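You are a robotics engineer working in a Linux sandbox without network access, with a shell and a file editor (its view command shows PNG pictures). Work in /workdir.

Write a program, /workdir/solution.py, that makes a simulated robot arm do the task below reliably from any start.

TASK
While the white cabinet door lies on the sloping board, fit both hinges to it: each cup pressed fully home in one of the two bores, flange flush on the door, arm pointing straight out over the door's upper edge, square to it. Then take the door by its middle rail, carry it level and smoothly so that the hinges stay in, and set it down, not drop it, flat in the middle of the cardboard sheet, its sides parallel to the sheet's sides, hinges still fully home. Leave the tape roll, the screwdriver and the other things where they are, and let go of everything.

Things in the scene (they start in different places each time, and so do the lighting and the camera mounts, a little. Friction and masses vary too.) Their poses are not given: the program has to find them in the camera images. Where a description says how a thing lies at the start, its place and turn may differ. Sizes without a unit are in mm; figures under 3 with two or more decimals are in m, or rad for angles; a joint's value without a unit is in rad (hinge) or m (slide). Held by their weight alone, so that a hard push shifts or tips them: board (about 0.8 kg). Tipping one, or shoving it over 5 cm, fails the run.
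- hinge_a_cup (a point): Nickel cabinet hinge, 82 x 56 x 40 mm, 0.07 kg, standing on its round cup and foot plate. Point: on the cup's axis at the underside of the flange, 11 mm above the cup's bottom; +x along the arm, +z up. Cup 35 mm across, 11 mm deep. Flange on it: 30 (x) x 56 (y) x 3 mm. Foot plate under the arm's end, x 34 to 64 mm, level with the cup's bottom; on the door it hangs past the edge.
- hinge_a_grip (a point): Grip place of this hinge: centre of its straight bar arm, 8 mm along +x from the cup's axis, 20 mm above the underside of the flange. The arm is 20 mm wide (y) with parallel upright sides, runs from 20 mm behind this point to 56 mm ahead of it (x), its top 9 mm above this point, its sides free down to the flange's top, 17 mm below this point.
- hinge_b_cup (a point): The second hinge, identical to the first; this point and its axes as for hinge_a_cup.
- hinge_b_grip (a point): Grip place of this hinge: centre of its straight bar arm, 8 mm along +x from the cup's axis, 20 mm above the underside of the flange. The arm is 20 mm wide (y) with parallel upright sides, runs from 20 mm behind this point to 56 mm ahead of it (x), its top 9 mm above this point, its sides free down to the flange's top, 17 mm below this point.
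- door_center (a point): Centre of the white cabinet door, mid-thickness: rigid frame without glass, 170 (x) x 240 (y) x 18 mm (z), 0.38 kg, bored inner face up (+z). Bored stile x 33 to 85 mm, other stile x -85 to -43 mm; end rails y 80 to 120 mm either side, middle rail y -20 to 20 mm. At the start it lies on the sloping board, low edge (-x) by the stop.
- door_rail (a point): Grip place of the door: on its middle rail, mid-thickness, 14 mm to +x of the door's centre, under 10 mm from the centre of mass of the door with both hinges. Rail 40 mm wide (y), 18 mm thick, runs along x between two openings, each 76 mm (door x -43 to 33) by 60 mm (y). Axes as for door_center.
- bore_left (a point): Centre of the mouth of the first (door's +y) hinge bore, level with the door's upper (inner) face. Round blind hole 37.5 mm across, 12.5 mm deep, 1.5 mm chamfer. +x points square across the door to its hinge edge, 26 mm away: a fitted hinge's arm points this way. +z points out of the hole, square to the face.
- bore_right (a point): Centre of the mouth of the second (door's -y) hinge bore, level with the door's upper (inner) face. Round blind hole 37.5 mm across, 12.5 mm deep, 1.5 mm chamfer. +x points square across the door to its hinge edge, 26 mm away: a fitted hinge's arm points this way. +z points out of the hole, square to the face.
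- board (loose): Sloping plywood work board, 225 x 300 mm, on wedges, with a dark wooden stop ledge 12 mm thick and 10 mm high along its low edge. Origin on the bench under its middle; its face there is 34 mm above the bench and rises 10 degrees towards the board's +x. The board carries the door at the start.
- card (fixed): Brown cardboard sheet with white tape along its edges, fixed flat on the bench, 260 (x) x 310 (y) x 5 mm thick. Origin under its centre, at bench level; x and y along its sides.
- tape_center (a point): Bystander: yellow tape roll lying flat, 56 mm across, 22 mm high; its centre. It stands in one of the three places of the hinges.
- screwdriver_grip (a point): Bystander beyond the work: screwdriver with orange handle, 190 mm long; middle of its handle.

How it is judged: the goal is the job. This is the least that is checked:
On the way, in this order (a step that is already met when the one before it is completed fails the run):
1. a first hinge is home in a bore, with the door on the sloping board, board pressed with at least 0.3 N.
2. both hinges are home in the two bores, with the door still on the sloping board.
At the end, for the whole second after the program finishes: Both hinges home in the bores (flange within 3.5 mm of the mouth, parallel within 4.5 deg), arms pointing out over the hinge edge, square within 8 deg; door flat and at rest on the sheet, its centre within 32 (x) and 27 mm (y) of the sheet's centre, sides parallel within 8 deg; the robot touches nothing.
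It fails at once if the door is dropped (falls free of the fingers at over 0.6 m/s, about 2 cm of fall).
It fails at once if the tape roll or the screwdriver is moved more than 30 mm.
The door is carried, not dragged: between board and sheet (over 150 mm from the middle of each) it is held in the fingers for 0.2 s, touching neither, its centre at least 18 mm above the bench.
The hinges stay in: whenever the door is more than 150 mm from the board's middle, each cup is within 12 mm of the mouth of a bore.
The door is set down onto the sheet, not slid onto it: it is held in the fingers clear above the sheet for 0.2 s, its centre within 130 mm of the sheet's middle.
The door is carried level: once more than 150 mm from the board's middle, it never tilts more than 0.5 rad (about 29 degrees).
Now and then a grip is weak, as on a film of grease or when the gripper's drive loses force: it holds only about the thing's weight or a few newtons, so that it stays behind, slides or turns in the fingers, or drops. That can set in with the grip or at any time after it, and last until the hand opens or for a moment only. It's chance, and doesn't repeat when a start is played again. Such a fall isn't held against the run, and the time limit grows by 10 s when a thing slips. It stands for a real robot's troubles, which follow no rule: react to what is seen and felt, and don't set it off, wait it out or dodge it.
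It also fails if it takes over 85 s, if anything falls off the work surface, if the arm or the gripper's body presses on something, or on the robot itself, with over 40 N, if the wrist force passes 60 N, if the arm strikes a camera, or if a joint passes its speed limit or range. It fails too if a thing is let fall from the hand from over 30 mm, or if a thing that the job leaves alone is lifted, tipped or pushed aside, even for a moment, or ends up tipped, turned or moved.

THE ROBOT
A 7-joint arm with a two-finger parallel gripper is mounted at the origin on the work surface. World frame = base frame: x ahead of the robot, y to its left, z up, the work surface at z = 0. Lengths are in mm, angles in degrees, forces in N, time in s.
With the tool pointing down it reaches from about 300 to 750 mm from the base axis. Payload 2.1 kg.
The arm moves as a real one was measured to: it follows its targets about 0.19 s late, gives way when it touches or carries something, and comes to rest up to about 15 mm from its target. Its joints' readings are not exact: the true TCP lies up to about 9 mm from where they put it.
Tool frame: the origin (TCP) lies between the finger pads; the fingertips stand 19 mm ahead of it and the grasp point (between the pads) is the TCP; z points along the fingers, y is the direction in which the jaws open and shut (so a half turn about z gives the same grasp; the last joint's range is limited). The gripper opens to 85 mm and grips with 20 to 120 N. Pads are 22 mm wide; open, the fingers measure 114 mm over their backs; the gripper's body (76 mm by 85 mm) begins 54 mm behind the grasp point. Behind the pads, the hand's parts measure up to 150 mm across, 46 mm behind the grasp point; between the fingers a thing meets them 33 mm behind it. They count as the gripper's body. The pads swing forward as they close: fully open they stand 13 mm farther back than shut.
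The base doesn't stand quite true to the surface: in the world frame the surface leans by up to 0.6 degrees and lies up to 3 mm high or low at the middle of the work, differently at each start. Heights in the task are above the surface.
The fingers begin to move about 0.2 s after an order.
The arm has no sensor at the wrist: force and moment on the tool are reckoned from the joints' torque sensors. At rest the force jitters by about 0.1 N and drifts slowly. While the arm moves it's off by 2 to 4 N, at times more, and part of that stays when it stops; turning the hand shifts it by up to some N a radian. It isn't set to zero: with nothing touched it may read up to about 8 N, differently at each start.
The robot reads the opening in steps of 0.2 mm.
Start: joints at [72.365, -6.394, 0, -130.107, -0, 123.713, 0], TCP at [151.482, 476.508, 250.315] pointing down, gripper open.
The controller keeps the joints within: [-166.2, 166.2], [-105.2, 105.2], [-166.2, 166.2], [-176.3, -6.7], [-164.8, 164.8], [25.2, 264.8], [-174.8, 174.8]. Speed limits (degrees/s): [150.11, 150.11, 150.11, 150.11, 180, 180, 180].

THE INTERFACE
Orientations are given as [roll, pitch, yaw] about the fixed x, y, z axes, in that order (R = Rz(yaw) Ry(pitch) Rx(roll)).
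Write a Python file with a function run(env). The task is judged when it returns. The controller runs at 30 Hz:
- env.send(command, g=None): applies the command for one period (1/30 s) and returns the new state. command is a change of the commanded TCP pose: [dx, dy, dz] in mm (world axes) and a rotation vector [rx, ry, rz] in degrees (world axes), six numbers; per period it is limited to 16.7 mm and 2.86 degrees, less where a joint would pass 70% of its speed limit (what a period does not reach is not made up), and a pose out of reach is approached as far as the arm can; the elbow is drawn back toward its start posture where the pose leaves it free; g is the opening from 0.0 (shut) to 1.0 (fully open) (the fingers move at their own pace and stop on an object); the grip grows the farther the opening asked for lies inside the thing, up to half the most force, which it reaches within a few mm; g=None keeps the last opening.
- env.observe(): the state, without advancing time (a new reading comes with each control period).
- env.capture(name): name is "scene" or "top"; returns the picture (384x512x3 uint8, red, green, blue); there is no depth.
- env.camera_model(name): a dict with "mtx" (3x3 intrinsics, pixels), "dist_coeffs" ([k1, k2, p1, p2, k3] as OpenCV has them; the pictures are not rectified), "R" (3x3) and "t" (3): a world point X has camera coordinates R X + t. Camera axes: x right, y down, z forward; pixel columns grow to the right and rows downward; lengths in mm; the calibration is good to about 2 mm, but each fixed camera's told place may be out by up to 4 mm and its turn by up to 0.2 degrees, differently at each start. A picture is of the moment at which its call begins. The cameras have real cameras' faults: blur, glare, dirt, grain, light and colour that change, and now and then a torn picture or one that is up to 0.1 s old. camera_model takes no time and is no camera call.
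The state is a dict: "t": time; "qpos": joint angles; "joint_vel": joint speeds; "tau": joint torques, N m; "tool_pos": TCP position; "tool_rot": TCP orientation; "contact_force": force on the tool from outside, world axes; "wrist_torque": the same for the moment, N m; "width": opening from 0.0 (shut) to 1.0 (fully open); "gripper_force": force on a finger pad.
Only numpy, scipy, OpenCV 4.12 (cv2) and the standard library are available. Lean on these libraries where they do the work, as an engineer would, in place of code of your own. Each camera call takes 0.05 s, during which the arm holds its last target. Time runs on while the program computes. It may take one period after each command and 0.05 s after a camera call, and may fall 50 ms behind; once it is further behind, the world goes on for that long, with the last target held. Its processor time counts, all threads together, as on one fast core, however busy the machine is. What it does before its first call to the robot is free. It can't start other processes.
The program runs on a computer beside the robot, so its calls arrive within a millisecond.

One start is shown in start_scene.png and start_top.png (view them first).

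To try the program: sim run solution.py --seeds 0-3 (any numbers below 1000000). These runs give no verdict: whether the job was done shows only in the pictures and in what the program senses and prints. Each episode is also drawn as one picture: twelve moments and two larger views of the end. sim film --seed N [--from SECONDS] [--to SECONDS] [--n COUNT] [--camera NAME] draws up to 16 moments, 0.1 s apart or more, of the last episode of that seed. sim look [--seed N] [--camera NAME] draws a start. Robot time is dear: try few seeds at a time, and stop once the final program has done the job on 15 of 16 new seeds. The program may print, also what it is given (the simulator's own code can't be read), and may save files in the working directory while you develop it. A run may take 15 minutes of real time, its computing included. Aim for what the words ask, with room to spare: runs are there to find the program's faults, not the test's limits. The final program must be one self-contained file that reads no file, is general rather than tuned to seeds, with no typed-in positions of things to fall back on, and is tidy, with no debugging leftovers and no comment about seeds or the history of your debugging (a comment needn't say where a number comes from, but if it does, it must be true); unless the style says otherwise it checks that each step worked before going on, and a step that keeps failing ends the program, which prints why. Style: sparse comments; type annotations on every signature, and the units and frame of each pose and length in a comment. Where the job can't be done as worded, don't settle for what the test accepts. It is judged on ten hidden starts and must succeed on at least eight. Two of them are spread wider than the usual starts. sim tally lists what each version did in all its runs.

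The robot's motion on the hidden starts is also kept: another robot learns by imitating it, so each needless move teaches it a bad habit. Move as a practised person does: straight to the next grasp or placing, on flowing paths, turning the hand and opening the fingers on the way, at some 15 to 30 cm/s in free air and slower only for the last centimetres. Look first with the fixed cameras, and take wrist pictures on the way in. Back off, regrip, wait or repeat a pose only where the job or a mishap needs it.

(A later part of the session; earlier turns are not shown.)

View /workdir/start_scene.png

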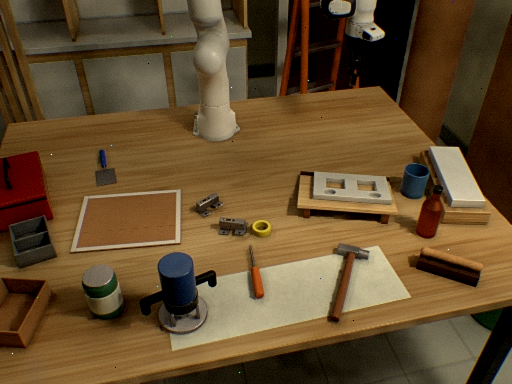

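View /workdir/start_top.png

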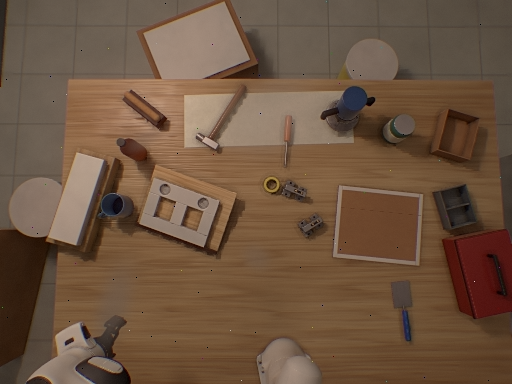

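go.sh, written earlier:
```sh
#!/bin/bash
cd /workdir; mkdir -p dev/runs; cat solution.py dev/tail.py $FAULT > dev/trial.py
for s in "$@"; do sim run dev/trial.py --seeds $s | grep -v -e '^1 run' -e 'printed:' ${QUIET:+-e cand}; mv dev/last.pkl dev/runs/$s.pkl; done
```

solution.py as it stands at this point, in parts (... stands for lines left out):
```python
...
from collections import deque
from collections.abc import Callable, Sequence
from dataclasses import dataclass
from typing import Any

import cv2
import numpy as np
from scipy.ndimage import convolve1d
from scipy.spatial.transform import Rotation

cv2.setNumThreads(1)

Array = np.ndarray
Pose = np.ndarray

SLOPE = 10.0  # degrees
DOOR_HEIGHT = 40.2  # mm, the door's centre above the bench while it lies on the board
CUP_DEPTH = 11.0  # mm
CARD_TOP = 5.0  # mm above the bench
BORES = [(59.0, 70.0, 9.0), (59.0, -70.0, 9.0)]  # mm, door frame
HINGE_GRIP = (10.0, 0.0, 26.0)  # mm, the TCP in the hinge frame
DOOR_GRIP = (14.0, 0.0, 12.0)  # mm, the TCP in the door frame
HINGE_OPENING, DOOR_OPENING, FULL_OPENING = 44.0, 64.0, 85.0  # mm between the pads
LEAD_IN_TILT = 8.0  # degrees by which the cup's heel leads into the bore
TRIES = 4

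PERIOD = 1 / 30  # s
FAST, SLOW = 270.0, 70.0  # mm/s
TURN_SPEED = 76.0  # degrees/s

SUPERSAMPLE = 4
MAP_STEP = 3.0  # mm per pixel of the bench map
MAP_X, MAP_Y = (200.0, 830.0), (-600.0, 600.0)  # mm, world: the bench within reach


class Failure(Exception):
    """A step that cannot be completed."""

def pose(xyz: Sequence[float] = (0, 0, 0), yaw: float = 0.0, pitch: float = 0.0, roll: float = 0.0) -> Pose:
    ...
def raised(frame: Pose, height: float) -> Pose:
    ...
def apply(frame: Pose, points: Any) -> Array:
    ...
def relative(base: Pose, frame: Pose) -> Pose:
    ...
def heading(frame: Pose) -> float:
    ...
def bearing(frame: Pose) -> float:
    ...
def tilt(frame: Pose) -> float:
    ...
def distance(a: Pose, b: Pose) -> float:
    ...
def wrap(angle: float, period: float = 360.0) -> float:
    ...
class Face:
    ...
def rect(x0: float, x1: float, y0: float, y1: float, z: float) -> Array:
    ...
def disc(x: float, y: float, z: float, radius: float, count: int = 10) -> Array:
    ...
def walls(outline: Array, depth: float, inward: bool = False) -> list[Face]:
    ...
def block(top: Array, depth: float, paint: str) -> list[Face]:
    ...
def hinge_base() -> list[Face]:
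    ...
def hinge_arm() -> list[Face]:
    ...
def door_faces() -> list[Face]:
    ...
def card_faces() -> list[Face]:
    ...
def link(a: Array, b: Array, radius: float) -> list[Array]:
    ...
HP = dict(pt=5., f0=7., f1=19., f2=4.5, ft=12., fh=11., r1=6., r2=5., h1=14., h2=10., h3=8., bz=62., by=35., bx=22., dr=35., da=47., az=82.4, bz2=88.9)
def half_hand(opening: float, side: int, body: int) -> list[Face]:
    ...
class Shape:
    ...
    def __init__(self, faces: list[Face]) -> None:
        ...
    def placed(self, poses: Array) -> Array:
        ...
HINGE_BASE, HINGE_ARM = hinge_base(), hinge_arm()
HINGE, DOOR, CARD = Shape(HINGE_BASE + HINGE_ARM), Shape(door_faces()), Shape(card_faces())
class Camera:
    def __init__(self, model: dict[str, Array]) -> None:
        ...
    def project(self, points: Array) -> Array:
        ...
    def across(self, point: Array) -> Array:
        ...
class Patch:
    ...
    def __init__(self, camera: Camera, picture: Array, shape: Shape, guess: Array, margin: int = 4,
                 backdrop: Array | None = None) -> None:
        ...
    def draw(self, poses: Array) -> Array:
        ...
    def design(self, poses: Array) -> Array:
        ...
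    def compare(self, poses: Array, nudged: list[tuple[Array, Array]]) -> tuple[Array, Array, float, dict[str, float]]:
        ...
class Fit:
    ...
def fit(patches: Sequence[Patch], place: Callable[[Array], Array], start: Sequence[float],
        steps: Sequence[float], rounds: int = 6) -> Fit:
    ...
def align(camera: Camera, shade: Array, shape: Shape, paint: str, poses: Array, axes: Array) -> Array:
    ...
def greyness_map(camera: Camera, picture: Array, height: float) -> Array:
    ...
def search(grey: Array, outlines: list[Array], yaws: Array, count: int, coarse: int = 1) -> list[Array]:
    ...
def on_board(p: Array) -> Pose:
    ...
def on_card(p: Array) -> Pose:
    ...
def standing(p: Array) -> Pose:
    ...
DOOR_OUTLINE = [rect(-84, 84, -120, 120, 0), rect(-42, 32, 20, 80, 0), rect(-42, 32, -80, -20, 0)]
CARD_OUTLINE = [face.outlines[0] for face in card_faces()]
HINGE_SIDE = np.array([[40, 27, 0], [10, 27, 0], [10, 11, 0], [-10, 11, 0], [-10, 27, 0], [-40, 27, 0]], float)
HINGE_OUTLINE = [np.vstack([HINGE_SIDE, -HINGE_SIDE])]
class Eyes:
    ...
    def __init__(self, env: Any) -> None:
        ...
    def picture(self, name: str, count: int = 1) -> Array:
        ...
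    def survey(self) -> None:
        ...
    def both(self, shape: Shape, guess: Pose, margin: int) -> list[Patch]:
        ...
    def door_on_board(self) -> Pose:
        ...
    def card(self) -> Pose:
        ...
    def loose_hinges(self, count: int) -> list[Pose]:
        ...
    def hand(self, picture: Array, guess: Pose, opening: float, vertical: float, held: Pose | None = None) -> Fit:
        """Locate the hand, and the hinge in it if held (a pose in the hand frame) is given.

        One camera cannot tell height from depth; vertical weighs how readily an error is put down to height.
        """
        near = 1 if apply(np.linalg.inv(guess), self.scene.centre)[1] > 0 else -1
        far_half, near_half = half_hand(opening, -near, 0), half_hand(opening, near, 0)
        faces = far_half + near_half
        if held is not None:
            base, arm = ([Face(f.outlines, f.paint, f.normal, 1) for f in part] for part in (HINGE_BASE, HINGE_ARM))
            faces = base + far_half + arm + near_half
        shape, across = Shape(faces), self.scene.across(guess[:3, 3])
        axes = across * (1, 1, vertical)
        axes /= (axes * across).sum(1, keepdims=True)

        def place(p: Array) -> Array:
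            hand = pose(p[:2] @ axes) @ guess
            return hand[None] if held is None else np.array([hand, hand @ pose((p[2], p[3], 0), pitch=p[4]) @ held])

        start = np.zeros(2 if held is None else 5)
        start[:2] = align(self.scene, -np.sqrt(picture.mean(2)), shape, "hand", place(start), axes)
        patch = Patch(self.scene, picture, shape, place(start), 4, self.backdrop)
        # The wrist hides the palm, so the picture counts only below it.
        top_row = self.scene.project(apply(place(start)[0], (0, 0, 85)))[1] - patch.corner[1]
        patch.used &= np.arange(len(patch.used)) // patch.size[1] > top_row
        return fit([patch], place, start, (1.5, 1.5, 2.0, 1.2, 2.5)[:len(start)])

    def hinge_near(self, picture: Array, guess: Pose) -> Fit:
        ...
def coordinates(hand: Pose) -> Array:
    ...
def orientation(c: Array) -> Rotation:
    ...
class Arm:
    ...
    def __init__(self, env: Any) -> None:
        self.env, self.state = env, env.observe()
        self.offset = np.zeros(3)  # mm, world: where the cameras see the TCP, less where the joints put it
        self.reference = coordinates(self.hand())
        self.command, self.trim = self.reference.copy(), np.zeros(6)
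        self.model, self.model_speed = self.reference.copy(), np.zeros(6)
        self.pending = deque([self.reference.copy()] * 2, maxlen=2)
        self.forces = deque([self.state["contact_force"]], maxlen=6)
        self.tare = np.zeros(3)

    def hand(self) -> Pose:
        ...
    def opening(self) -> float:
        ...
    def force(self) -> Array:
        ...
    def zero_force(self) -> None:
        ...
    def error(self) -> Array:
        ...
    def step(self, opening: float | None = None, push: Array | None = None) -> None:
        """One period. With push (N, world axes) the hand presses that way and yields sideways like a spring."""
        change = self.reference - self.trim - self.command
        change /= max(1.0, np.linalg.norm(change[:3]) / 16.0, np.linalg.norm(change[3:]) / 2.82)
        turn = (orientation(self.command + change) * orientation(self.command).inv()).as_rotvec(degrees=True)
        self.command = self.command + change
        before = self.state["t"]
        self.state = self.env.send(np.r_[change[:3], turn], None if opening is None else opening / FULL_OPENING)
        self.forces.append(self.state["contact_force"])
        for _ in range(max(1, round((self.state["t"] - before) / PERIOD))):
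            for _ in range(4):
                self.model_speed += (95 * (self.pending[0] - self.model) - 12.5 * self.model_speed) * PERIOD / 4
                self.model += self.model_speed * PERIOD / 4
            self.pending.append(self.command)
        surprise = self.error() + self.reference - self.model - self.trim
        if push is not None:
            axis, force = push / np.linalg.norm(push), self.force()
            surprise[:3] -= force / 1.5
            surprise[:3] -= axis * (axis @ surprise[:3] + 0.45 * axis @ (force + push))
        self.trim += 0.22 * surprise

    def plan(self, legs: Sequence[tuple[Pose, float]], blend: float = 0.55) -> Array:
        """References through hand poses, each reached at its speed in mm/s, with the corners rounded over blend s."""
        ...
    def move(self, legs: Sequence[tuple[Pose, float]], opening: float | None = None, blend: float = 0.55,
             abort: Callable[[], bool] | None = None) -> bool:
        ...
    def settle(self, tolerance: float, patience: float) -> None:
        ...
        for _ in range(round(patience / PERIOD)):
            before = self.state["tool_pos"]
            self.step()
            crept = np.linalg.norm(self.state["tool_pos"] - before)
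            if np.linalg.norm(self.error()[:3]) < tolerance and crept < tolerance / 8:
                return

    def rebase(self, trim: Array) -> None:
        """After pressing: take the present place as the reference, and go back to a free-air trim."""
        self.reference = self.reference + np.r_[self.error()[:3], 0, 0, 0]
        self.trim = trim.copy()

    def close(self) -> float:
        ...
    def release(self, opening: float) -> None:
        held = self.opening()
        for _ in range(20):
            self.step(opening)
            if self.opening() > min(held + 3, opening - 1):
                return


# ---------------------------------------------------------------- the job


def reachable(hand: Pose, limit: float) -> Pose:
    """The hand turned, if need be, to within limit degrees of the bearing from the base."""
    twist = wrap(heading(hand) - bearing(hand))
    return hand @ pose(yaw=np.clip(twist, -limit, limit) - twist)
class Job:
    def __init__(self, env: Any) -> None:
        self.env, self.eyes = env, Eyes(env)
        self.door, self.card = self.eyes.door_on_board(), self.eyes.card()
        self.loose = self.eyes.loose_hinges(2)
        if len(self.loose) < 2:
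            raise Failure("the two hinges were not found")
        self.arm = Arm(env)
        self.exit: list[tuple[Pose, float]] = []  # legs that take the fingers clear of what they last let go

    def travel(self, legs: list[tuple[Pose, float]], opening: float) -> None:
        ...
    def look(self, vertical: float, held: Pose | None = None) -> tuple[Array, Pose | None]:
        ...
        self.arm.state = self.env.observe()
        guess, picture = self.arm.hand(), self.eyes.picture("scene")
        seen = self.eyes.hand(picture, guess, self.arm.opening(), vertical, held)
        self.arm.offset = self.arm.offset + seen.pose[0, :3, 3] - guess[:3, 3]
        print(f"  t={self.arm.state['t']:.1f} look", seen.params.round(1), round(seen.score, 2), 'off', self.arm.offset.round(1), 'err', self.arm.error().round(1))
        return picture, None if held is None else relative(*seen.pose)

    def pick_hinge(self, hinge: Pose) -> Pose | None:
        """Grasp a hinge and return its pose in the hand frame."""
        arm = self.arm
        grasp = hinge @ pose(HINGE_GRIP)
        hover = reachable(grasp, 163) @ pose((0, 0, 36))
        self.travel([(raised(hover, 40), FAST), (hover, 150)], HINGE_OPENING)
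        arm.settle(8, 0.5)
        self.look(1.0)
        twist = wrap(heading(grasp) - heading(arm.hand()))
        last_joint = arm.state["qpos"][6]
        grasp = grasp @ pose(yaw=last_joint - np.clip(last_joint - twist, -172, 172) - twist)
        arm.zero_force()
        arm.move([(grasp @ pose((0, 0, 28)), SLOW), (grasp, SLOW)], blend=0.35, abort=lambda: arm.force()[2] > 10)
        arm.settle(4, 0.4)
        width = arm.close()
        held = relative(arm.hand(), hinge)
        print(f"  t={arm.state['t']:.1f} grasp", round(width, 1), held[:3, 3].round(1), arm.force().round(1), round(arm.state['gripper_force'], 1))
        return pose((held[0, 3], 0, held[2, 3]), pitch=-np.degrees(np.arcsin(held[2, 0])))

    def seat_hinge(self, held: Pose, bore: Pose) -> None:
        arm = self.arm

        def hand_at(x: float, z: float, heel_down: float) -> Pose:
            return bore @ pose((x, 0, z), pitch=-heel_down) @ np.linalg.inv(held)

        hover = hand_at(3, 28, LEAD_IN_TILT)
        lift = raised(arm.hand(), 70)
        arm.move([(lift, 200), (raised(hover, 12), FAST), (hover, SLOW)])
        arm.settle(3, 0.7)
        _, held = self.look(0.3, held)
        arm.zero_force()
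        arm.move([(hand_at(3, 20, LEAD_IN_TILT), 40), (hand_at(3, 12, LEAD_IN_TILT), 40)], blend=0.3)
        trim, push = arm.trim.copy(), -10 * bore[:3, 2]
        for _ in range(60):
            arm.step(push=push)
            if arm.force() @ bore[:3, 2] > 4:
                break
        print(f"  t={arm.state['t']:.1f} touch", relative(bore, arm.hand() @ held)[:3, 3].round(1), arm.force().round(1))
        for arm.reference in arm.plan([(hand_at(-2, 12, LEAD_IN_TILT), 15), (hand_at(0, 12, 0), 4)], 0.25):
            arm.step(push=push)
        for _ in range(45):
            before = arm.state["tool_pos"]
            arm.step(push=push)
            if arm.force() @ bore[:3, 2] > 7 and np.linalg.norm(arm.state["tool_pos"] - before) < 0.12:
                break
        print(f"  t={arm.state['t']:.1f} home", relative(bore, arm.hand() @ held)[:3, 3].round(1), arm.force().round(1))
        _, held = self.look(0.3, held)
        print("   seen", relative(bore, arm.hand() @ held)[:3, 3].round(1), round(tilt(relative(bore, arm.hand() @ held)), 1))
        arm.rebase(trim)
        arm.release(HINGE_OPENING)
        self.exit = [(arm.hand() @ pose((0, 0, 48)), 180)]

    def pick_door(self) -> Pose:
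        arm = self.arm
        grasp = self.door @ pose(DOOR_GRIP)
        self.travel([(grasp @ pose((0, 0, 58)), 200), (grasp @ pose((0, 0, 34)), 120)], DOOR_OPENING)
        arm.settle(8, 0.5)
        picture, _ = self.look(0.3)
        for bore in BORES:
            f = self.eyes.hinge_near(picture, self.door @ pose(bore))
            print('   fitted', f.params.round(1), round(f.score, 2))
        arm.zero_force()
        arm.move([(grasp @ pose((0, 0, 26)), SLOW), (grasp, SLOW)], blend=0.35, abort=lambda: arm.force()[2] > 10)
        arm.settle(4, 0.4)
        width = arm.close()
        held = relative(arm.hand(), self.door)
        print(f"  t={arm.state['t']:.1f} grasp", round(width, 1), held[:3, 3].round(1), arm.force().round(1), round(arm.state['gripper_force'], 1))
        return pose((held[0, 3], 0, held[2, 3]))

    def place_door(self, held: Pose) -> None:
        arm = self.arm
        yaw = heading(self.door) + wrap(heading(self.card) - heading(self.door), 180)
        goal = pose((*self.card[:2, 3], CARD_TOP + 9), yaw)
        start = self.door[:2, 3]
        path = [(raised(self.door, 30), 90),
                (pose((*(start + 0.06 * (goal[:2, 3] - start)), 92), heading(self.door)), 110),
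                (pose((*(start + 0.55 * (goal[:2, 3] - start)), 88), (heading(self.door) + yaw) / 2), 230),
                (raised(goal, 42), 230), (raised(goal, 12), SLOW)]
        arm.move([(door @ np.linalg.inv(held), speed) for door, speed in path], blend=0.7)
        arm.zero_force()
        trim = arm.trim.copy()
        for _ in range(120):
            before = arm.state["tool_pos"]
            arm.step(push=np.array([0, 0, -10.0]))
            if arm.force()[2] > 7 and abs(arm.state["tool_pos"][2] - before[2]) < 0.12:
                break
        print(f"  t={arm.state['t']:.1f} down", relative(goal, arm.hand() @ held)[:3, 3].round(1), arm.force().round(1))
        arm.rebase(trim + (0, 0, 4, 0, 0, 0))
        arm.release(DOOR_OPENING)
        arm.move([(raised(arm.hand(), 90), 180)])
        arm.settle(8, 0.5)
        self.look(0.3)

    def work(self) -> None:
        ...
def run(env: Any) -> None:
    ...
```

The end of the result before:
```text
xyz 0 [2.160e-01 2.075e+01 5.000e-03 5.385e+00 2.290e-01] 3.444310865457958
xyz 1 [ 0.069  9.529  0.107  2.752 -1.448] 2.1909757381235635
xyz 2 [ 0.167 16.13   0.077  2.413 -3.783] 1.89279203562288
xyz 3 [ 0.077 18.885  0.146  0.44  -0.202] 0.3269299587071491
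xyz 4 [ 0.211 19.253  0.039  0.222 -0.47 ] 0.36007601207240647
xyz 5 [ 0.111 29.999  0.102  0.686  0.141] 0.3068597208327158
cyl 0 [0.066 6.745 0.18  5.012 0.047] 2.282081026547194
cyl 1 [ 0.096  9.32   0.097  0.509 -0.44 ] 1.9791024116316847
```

```bash
cd /workdir; python - <<'E'
s=open('solution.py').read()
s=s.replace("HINGE_GRIP = (10.0, 0.0, 26.0)  # mm, the TCP in the hinge frame","HINGE_GRIP = (8.0, 0.0, 22.0)  # mm, the TCP in the hinge frame, with the fingertips on the flange")
s=s.replace("44.0, 64.0, 85.0","52.0, 64.0, 85.0").replace("FAST, SLOW = 270.0, 70.0  # mm/s","FAST, SLOW, TOUCH = 270.0, 70.0, 35.0  # mm/s")
s=s.replace("TURN_SPEED = 76.0  # degrees/s\n","""TURN_SPEED = 76.0  # degrees/s
ARM_RATE = np.array([7.0, 9.5, 10.0, 17.0, 17.0, 17.0])  # rad/s, natural frequency of each hand coordinate
ARM_LAG = np.array([0.17, 0.11, 0.16, 0.13, 0.14, 0.14])  # s, its lag on top of two periods of delay
""")
s=s.replace("""                self.model_speed += (95 * (self.pending[0] - self.model) - 12.5 * self.model_speed) * PERIOD / 4
""","""                pull = self.pending[0] - self.model - ARM_LAG * self.model_speed
                self.model_speed += ARM_RATE**2 * pull * PERIOD / 4
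""")
a=s.index("        surprise = self.error()"); b=s.index("    def plan(")
s=s[:a]+'''        surprise = self.error() + self.reference - self.model - self.trim
        if push is not None:
            axis, force, error = push / np.linalg.norm(push), self.force(), self.error()[:3]
            aside = error - axis * (axis @ error)
            spring = 1.5 * aside / max(1.0, np.linalg.norm(aside) / 3.5)
            surprise[:3] += 0.7 * (spring - force - push) - error
        self.trim += 0.22 / (1 + (np.linalg.norm(self.model_speed[:3]) / 130) ** 2) * surprise

'''+s[b:]
a=s.index("    def rebase("); b=s.index("# ---------------------------------------------------------------- the job")
s=s[:a]+'''    def descend(self, legs: Sequence[tuple[Pose, float]], force: float, opening: Callable[[], float] | None = None) -> bool:
        """Follow the legs until something pushes back with force N; tell whether it did."""
        self.zero_force()
        for self.reference in self.plan(legs, 0.35):
            self.free_trim = self.trim.copy()
            self.step(opening() if opening else None)
            if self.force()[2] > force:
                return True
        return False

    def press(self, push: Array, least: float, opening: float | None = None) -> None:
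        """Press with push N (world axes) for at least least s, and until the hand rests against something."""
        axis = -push / np.linalg.norm(push)
        for count in range(60):
            before = self.state["tool_pos"]
            self.step(opening, push)
            still = abs((self.state["tool_pos"] - before) @ axis) < 0.12
            if count * PERIOD >= least and still and self.force() @ axis > 0.5 * np.linalg.norm(push):
                return

    def ease(self) -> None:
        """Stop pressing, and stay where the hand is."""
        self.reference = self.reference + np.r_[self.error()[:3], 0, 0, 0]
        self.trim = self.free_trim.copy()

    def close(self, push: Array | None = None) -> float:
        """Shut the fingers and return the opening in mm at which they stop."""
        widths = []
        for _ in range(40):
            self.step(0.0, push)
            widths.append(self.opening())
            if len(widths) > 8 and widths[-3] - widths[-1] < 0.3:
                break
        return widths[-1]

    def release(self, opening: float) -> None:
        held = self.opening()
        for _ in range(20):
            self.step(opening)
            if self.opening() > min(held + 3, opening - 1):
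                return


'''+s[b:]
s=s.replace("        self.tare = np.zeros(3)\n","        self.tare, self.free_trim = np.zeros(3), np.zeros(6)\n")
s=s.replace("""return hand[None] if held is None else np.array([hand, hand @ pose((p[2], p[3], 0), pitch=p[4]) @ held])""","""return hand[None] if held is None else np.array([hand, hand @ held])""").replace("start = np.zeros(2 if held is None else 5)","start = np.zeros(2)").replace("(1.5, 1.5, 2.0, 1.2, 2.5)[:len(start)]","(1.5, 1.5)")
a=s.index("    def pick_hinge("); b=s.index("    def pick_door(")
s=s[:a]+'''    def pick_hinge(self, hinge: Pose) -> Pose | None:
        """Grasp a hinge and return its pose in the hand frame."""
        arm = self.arm
        grasp = hinge @ pose(HINGE_GRIP)
        hover = reachable(grasp, 163) @ pose((0, 0, 44))
        self.travel([(raised(hover, 36), FAST), (hover, 120)], HINGE_OPENING)
        arm.settle(8, 0.4)
        self.look(0.2 if self.touched else 0.5)
        twist = wrap(heading(grasp) - heading(arm.hand()))
        last_joint = arm.state["qpos"][6]
        grasp = grasp @ pose(yaw=last_joint - np.clip(last_joint - twist, -172, 172) - twist)
        legs = [(grasp @ pose((0, 0, 34)), 50), (grasp @ pose((0, 0, 14)), 50), (grasp @ pose((0, 0, -24)), TOUCH)]
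        narrow = lambda: HINGE_OPENING if relative(grasp, arm.hand())[2, 3] > 17 else 34.0
        touched = arm.descend(legs, 4.5, narrow)
        landed = arm.hand()
        print(f"  t={arm.state['t']:.1f} landed", touched, relative(grasp, landed)[:3, 3].round(1), arm.opening().round(1))
        push = -5 * hinge[:3, 2]
        width = arm.close(push)
        arm.press(push, 0)
        correction = self.level(grasp)
        held = relative(pose(correction) @ landed, hinge)
        print(f"  t={arm.state['t']:.1f} grasp", round(width, 1), held[:3, 3].round(1), arm.force().round(1), round(arm.state['gripper_force'], 1), 'corr', correction.round(1), 'OFF', arm.offset.round(1))
        arm.ease()
        return pose((held[0, 3], 0, -HINGE_GRIP[2]))

    def level(self, resting: Pose) -> Array:
        """The hand rests on the level of this pose: correct its offset along the line of sight, which pictures miss."""
        hand = self.arm.hand()
        sight = hand[:3, 3] - self.eyes.scene.centre
        correction = -sight * relative(resting, hand)[2, 3] / (sight @ resting[:3, 2])
        self.arm.offset = self.arm.offset + correction
        self.touched = True
        return correction

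    def seat_hinge(self, held: Pose, bore: Pose) -> None:
        arm = self.arm

        def hand_at(x: float, z: float, heel_down: float) -> Pose:
            return bore @ pose((x, 0, z), pitch=-heel_down) @ np.linalg.inv(held)

        def cup() -> Array:
            return relative(bore, arm.hand() @ held)[:3, 3]

        hover = hand_at(5, 30, LEAD_IN_TILT)
        lift = raised(arm.hand(), 70)
        arm.move([(lift, 180), (raised(hover, 10), FAST), (hover, SLOW)])
        arm.settle(5, 0.4)
        self.look(0.2, held)
        touched = arm.descend([(hand_at(5, 22, LEAD_IN_TILT), TOUCH), (hand_at(5, -16, LEAD_IN_TILT), TOUCH)], 4)
        print(f"  t={arm.state['t']:.1f} touch", touched, cup().round(1), arm.force().round(1))
        push = -7 * bore[:3, 2]
        arm.reference = coordinates(hand_at(5, 0, LEAD_IN_TILT)) - np.r_[arm.offset, 0, 0, 0]
E
echo
```

```text
  File "<stdin>", line 70
    s=s[:a]+'''    def pick_hinge(self, hinge: Pose) -> Pose | None:
            ^
SyntaxError: unterminated triple-quoted string literal (detected at line 121)
```

```bash
cd /workdir; cat > dev/ed.py <<'E'
s=open('solution.py').read()
s=s.replace("HINGE_GRIP = (10.0, 0.0, 26.0)  # mm, the TCP in the hinge frame","HINGE_GRIP = (8.0, 0.0, 22.0)  # mm, the TCP in the hinge frame, with the fingertips on the flange")
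s=s.replace("44.0, 64.0, 85.0","52.0, 64.0, 85.0").replace("FAST, SLOW = 270.0, 70.0  # mm/s","FAST, SLOW, TOUCH = 270.0, 70.0, 35.0  # mm/s")
s=s.replace("TURN_SPEED = 76.0  # degrees/s\n","""TURN_SPEED = 76.0  # degrees/s
ARM_RATE = np.array([7.0, 9.5, 10.0, 17.0, 17.0, 17.0])  # rad/s, natural frequency of each hand coordinate
ARM_LAG = np.array([0.17, 0.11, 0.16, 0.13, 0.14, 0.14])  # s, its lag on top of two periods of delay
""")
s=s.replace("""                self.model_speed += (95 * (self.pending[0] - self.model) - 12.5 * self.model_speed) * PERIOD / 4
""","""                pull = self.pending[0] - self.model - ARM_LAG * self.model_speed
                self.model_speed += ARM_RATE**2 * pull * PERIOD / 4
""")
a=s.index("        surprise = self.error()"); b=s.index("    def plan(")
s=s[:a]+'''        surprise = self.error() + self.reference - self.model - self.trim
        if push is not None:
            axis, force, error = push / np.linalg.norm(push), self.force(), self.error()[:3]
            aside = error - axis * (axis @ error)
            spring = 1.5 * aside / max(1.0, np.linalg.norm(aside) / 4.5)
            surprise[:3] += 0.7 * (spring - force - push) - error
        self.trim += 0.22 / (1 + (np.linalg.norm(self.model_speed[:3]) / 130) ** 2) * surprise

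'''+s[b:]
a=s.index("    def rebase("); b=s.index("# ---------------------------------------------------------------- the job")
s=s[:a]+'''    def descend(self, legs: Sequence[tuple[Pose, float]], force: float, opening: Callable[[], float] | None = None) -> bool:
        """Follow the legs until something pushes back with force N; tell whether it did."""
        self.zero_force()
        for self.reference in self.plan(legs, 0.35):
            self.free_trim = self.trim.copy()
            self.step(opening() if opening else None)
            if self.force()[2] > force:
                return True
        return False

    def press(self, push: Array, least: float, opening: float | None = None) -> None:
        """Press with push N (world axes) for at least least s, and until the hand rests against something."""
        axis = -push / np.linalg.norm(push)
        for count in range(60):
            before = self.state["tool_pos"]
            self.step(opening, push)
            still = abs((self.state["tool_pos"] - before) @ axis) < 0.12
            if count * PERIOD >= least and still and self.force() @ axis > 0.5 * np.linalg.norm(push):
                return

    def ease(self) -> None:
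        """Stop pressing, and stay where the hand is."""
        self.reference = self.reference + np.r_[self.error()[:3], 0, 0, 0]
        self.trim = self.free_trim.copy()

    def close(self, push: Array | None = None) -> float:
        """Shut the fingers and return the opening in mm at which they stop."""
        widths = []
        for _ in range(40):
            self.step(0.0, push)
            widths.append(self.opening())
            if len(widths) > 8 and widths[-3] - widths[-1] < 0.3:
                break
        return widths[-1]

    def release(self, opening: float) -> None:
        held = self.opening()
        for _ in range(20):
            self.step(opening)
            if self.opening() > min(held + 3, opening - 1):
                return


'''+s[b:]
s=s.replace("        self.tare = np.zeros(3)\n","        self.tare, self.free_trim = np.zeros(3), np.zeros(6)\n")
s=s.replace("""return hand[None] if held is None else np.array([hand, hand @ pose((p[2], p[3], 0), pitch=p[4]) @ held])""","""return hand[None] if held is None else np.array([hand, hand @ held])""").replace("start = np.zeros(2 if held is None else 5)","start = np.zeros(2)").replace("(1.5, 1.5, 2.0, 1.2, 2.5)[:len(start)]","(1.5, 1.5)")
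s=s.replace("        self.arm = Arm(env)\n","        self.arm, self.touched = Arm(env), False\n")
a=s.index("    def pick_hinge("); b=s.index("    def pick_door(")
s=s[:a]+'''    def pick_hinge(self, hinge: Pose) -> Pose | None:
        """Grasp a hinge and return its pose in the hand frame."""
        arm = self.arm
        grasp = hinge @ pose(HINGE_GRIP)
        hover = reachable(grasp, 163) @ pose((0, 0, 44))
        self.travel([(raised(hover, 36), FAST), (hover, 120)], HINGE_OPENING)
        arm.settle(8, 0.4)
        self.look(0.2 if self.touched else 0.5)
        twist = wrap(heading(grasp) - heading(arm.hand()))
        last_joint = arm.state["qpos"][6]
        grasp = grasp @ pose(yaw=last_joint - np.clip(last_joint - twist, -172, 172) - twist)
        legs = [(grasp @ pose((0, 0, 34)), 50), (grasp @ pose((0, 0, 14)), 50), (grasp @ pose((0, 0, -24)), TOUCH)]
        narrow = lambda: HINGE_OPENING if relative(grasp, arm.hand())[2, 3] > 17 else 34.0
        touched = arm.descend(legs, 4.5, narrow)
        landed = arm.hand()
        print(f"  t={arm.state['t']:.1f} landed", touched, relative(grasp, landed)[:3, 3].round(1), arm.opening().round(1))
        push = -5 * hinge[:3, 2]
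        width = arm.close(push)
        arm.press(push, 0)
        correction = self.level(grasp)
        held = relative(pose(correction) @ landed, hinge)
        print(f"  t={arm.state['t']:.1f} grasp", round(width, 1), held[:3, 3].round(1), arm.force().round(1), round(arm.state['gripper_force'], 1), 'corr', correction.round(1), 'OFF', arm.offset.round(1))
        arm.ease()
        return pose((held[0, 3], 0, -HINGE_GRIP[2]))

    def level(self, resting: Pose) -> Array:
        """The hand rests on the level of this pose: correct its offset along the line of sight, which pictures miss."""
        hand = self.arm.hand()
        sight = hand[:3, 3] - self.eyes.scene.centre
        correction = -sight * relative(resting, hand)[2, 3] / (sight @ resting[:3, 2])
        self.arm.offset = self.arm.offset + correction
        self.touched = True
        return correction

    def seat_hinge(self, held: Pose, bore: Pose) -> None:
        arm = self.arm

        def hand_at(x: float, z: float, heel_down: float) -> Pose:
            return bore @ pose((x, 0, z), pitch=-heel_down) @ np.linalg.inv(held)

        def cup() -> Array:
            return relative(bore, arm.hand() @ held)[:3, 3]

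        hover = hand_at(5, 30, LEAD_IN_TILT)
        lift = raised(arm.hand(), 70)
        arm.move([(lift, 180), (raised(hover, 10), FAST), (hover, SLOW)])
        arm.settle(5, 0.4)
        self.look(0.2, held)
        touched = arm.descend([(hand_at(5, 22, LEAD_IN_TILT), TOUCH), (hand_at(5, -16, LEAD_IN_TILT), TOUCH)], 4)
        print(f"  t={arm.state['t']:.1f} touch", touched, cup().round(1), arm.force().round(1))
        push, depth = -7 * bore[:3, 2], cup()[2] - arm.error()[:3] @ bore[:3, 2]
        for arm.reference in arm.plan([(hand_at(-6, depth, LEAD_IN_TILT), 18), (hand_at(-3, depth, 0), 1.5)], 0.25) if 0 else arm.plan([(hand_at(-6, depth, LEAD_IN_TILT), 16), (hand_at(-3, depth, 0), 4)], 0.25):
            arm.step(push=push)
        print(f"  t={arm.state['t']:.1f} straight", cup().round(1), arm.force().round(1))
        arm.press(push, 0)
        print(f"  t={arm.state['t']:.1f} in", cup().round(1), arm.force().round(1))
        arm.press(push, 0.35, 27.0)
        print(f"  t={arm.state['t']:.1f} HOME", cup().round(1), arm.force().round(1), 'b', round(self.eyes.scene.across(bore[:3, 3])[1] @ bore[:3, :3] @ cup(), 1))
        self.level(hand_at(0, 0, 0))
        print("    levelled", cup().round(1))
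        arm.ease()
        self.exit = [(arm.hand() @ pose((0, 0, 52)), 180)]

'''+s[b:]
s=s.replace(" if 0 else "," if 0 else ").replace("arm.plan([(hand_at(-6, depth, LEAD_IN_TILT), 18), (hand_at(-3, depth, 0), 1.5)], 0.25) if 0 else ","")
a=s.index("        arm.move([(door @ np.linalg.inv(held), speed)"); b=s.index("        arm.release(DOOR_OPENING)")
s=s[:a]+'''        arm.move([(door @ np.linalg.inv(held), speed) for door, speed in path], blend=0.7)
        touched = arm.descend([(raised(goal, -25) @ np.linalg.inv(held), TOUCH)], 4.5)
        arm.press(np.array([0, 0, -8.0]), 0.1)
        print(f"  t={arm.state['t']:.1f} down", relative(goal, arm.hand() @ held)[:3, 3].round(1), arm.force().round(1))
        arm.free_trim[2] += 6
        arm.ease()
'''+s[b:]
s=s.replace("(raised(goal, 42), 230), (raised(goal, 12), SLOW)]","(raised(goal, 45), 230), (raised(goal, 22), SLOW)]").replace("self.look(0.3)","self.look(0.2)")
open('solution.py','w').write(s)
E
python dev/ed.py; sed -i '1,/^cv2.setNum/s/^cv2.setNumThreads(1)/cv2.setNumThreads(1)\nnp.set_printoptions(suppress=True)/' solution.py; QUIET=1 dev/go.sh 1 2; python dev/p3.py 1
```

View /workdir/dev/a.png

```text
seed 1: stopped at 6.08 s: the program stopped with an error, or used up its computing time (6.08 s, 0.6 s of it while the program computed)
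  peaks (forces smoothed over 0.04 s; joint_speed as a share of its limit): {'wrist_N': 6.25, 'joint_speed': 0.29}
    Traceback (most recent call last):
      File "/workdir/dev/trial.py", line 789, in run
        try: _run(r)
             ~~~~^^^
      File "/workdir/dev/trial.py", line 766, in run
        Job(env).work()
        ~~~~~~~~~~~~~^^
      File "/workdir/dev/trial.py", line 760, in work
        self.seat_hinge(self.pick_hinge(hinge), bore)
                        ~~~~~~~~~~~~~~~^^^^^^^
      File "/workdir/dev/trial.py", line 671, in pick_hinge
        print(f"  t={arm.state['t']:.1f} landed", touched, relative(grasp, landed)[:3, 3].round(1), arm.opening().round(1))
                                                                                                    ^^^^^^^^^^^^^^^^^^^
    AttributeError: 'float' object has no attribute 'round'
    door [476.  234.8 -14.3] [ 6.9 -6.7 -0.3] 4.05 3.92
    card [ 444.6 -366.4    1. ] 3.74
    hinge [610.8 -97.4   9.3  -0.5] 4.24
    hinge [681.   42.5  71.2  -0.7] 4.52
      t=4.6 look [11.7  2.3] 4.37 off [ 1.  11.8  1.2] err [ 4.2  2.9 -0.4  0.5  0.7  0.1]
seed 1 drawn, picture: /workdir/pics/film_23_1.png
seed 2: stopped at 5.91 s: the program stopped with an error, or used up its computing time (5.91 s, 0.76 s of it while the program computed)
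  peaks (forces smoothed over 0.04 s; joint_speed as a share of its limit): {'wrist_N': 10.69, 'joint_speed': 0.39}
    Traceback (most recent call last):
      File "/workdir/dev/trial.py", line 789, in run
        try: _run(r)
             ~~~~^^^
      File "/workdir/dev/trial.py", line 766, in run
        Job(env).work()
        ~~~~~~~~~~~~~^^
      File "/workdir/dev/trial.py", line 760, in work
        self.seat_hinge(self.pick_hinge(hinge), bore)
                        ~~~~~~~~~~~~~~~^^^^^^^
      File "/workdir/dev/trial.py", line 671, in pick_hinge
        print(f"  t={arm.state['t']:.1f} landed", touched, relative(grasp, landed)[:3, 3].round(1), arm.opening().round(1))
                                                                                                    ^^^^^^^^^^^^^^^^^^^
    AttributeError: 'float' object has no attribute 'round'
    door [473.6 289.2  -6. ] [-4.   3.   0.5] 4.75 5.11
    card [ 412.9 -345.1   -8. ] 3.12
    hinge [707.  -33.7 328.4  -2.1] 4.13
    hinge [562.5  47.  136.2  -2.1] 3.82
      t=4.5 look [ 6.3 -1.3] 3.86 off [ 2.6  5.8 -0.7] err [ 3.4  0.4 -1.6  0.9  0.1  0.2]
seed 2 drawn, picture: /workdir/pics/film_24_2.png
```

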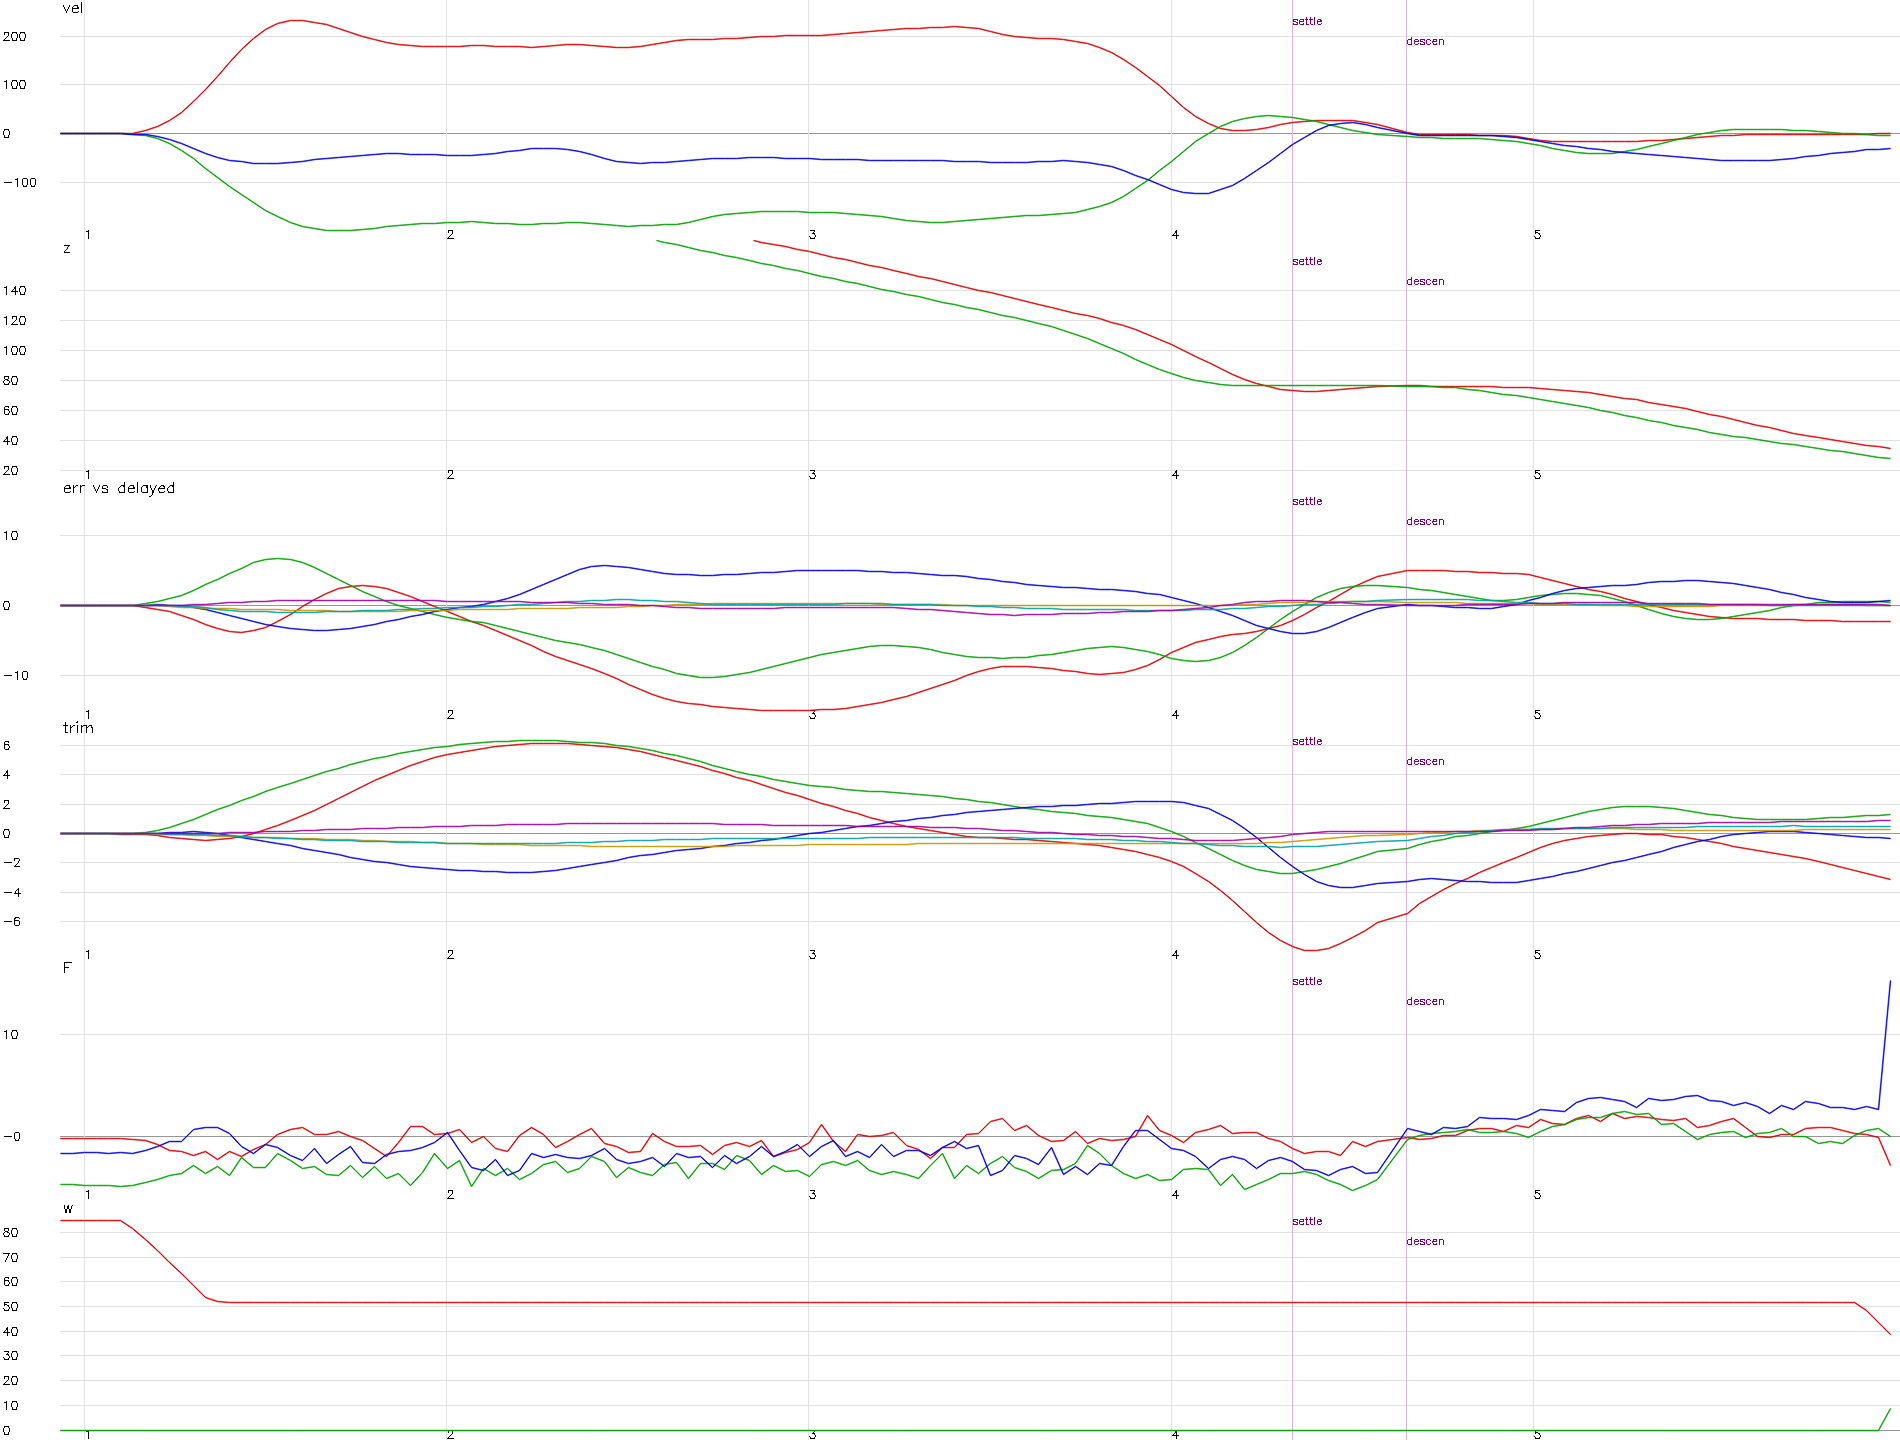

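```bash
cd /workdir; python - <<'E'
s=open('solution.py').read()
s=s.replace("arm.opening().round(1))","round(arm.opening(), 1))").replace("[2, 3] > 17 else","[2, 3] > 22 else")
s=s.replace("""            if self.force()[2] > force:
                return True
""","""            if self.force()[2] > force:
                return True
            self.tare = self.tare + 0.12 * self.force()  # the reading drifts as the joints get moving
""")
s=s.replace("arm.descend(legs, 4.5, narrow)","arm.descend(legs, 3.5, narrow)").replace("TOUCH)], 4)","TOUCH)], 3.5)").replace("TOUCH)], 4.5)","TOUCH)], 3.5)")
s=s.replace("arm.settle(5, 0.4)","arm.settle(3.5, 0.5)")
open('solution.py','w').write(s)
E
QUIET=1 dev/go.sh 1; python dev/p3.py 1
```

View /workdir/dev/a.png

```text
seed 1: ran (35.51 s, 0.61 s of it while the program computed)
  peaks (forces smoothed over 0.04 s; joint_speed as a share of its limit): {'wrist_N': 9.58, 'joint_speed': 0.68}
    door [476.  234.8 -14.3] [ 6.9 -6.7 -0.3] 4.05 3.92
    card [ 444.6 -366.4    1. ] 3.74
    hinge [610.8 -97.4   9.3  -0.5] 4.24
    hinge [681.   42.5  71.2  -0.7] 4.52
      t=4.6 look [11.7  2.3] 4.36 off [ 1.  11.9  1.2] err [ 4.2  2.9 -0.4  0.5  0.7  0.1]
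      t=6.1 landed True [-0.2  1.5  4.1] 34.0
      t=6.5 grasp 18.9 [ -7.5  -7.  -20.9] [-2.2  0.5  5.5] 61.7 corr [-5.4  1.4 -5.2] OFF [-4.4 13.3 -4.1]
      t=9.2 look [-3.2  3.2] 3.62 off [-9.4 12.1 -2.9] err [-0.6 -3.1  2.  -0.6 -0.3 -0.1]
      t=10.2 touch True [ 3.8 -0.1 11.4] [-0.2 -0.5  4.3]
      t=12.6 straight [-2.9 -2.   1. ] [-0.6 -0.2  5.8]
      t=12.6 in [-2.7 -1.8  1.1] [-0.7  0.1  5.9]
      t=13.0 HOME [-2.4  0.3  0.4] [-0.3 -1.2  6.3] b 1.5
        levelled [-3.3  0.4 -0. ]
      t=15.8 look [ 1.7 -2.4] 3.8 off [-7.1 13.8 -4.2] err [-1.3  0.6 -1.7  1.   0.1  1. ]
      t=17.3 landed True [ 0.1  0.7 -1.5] 34.0
      t=17.7 grasp 18.9 [ -8.5  -0.7 -20.8] [-0.5  0.1  5.9] 60.6 corr [ 0.3 -0.   0.3] OFF [-6.8 13.8 -3.9]
      t=20.2 look [-2.2  1.6] 4.15 off [-9.4 12.3 -3.4] err [-2.5 -0.   2.7 -0.5 -0.1 -0. ]
      t=21.2 touch True [ 5.3 -1.2 10.2] [-1.7 -0.5  5.8]
      t=23.7 straight [-4.4 -0.1  0.5] [0.4 1.2 3.5]
      t=23.7 in [-4.2 -0.1  0.6] [0.4 1.2 3.6]
      t=24.1 HOME [-3.3  1.5 -0.1] [-1.1  0.2  4.6] b 1.5
        levelled [-3.   1.5  0. ]
      t=25.7 look [-0.4  0. ] 4.11 off [-9.3 11.9 -3.2] err [-5.   0.1 -1.1 -0.1 -0.1  0.8]
       fitted [-0.3  2.2  0.2 -1.8] 4.33
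       fitted [ 0.3 -0.3 -5.3  1.2] 4.18
      t=27.2 grasp 38.4 [-16.4  -1.3 -10.8] [-1.6 -2.  -1.4] 63.9
      t=32.5 down [-0.3  1.6  1.7] [-0.4  2.3  7.1]
      t=34.1 look [-0.2 -5.5] 4.14 off [-2.5 12.5 -5.1] err [-1.7  2.1  0.   0.   0.2  0.1]
seed 1 drawn, picture: /workdir/pics/film_25_1.png
```

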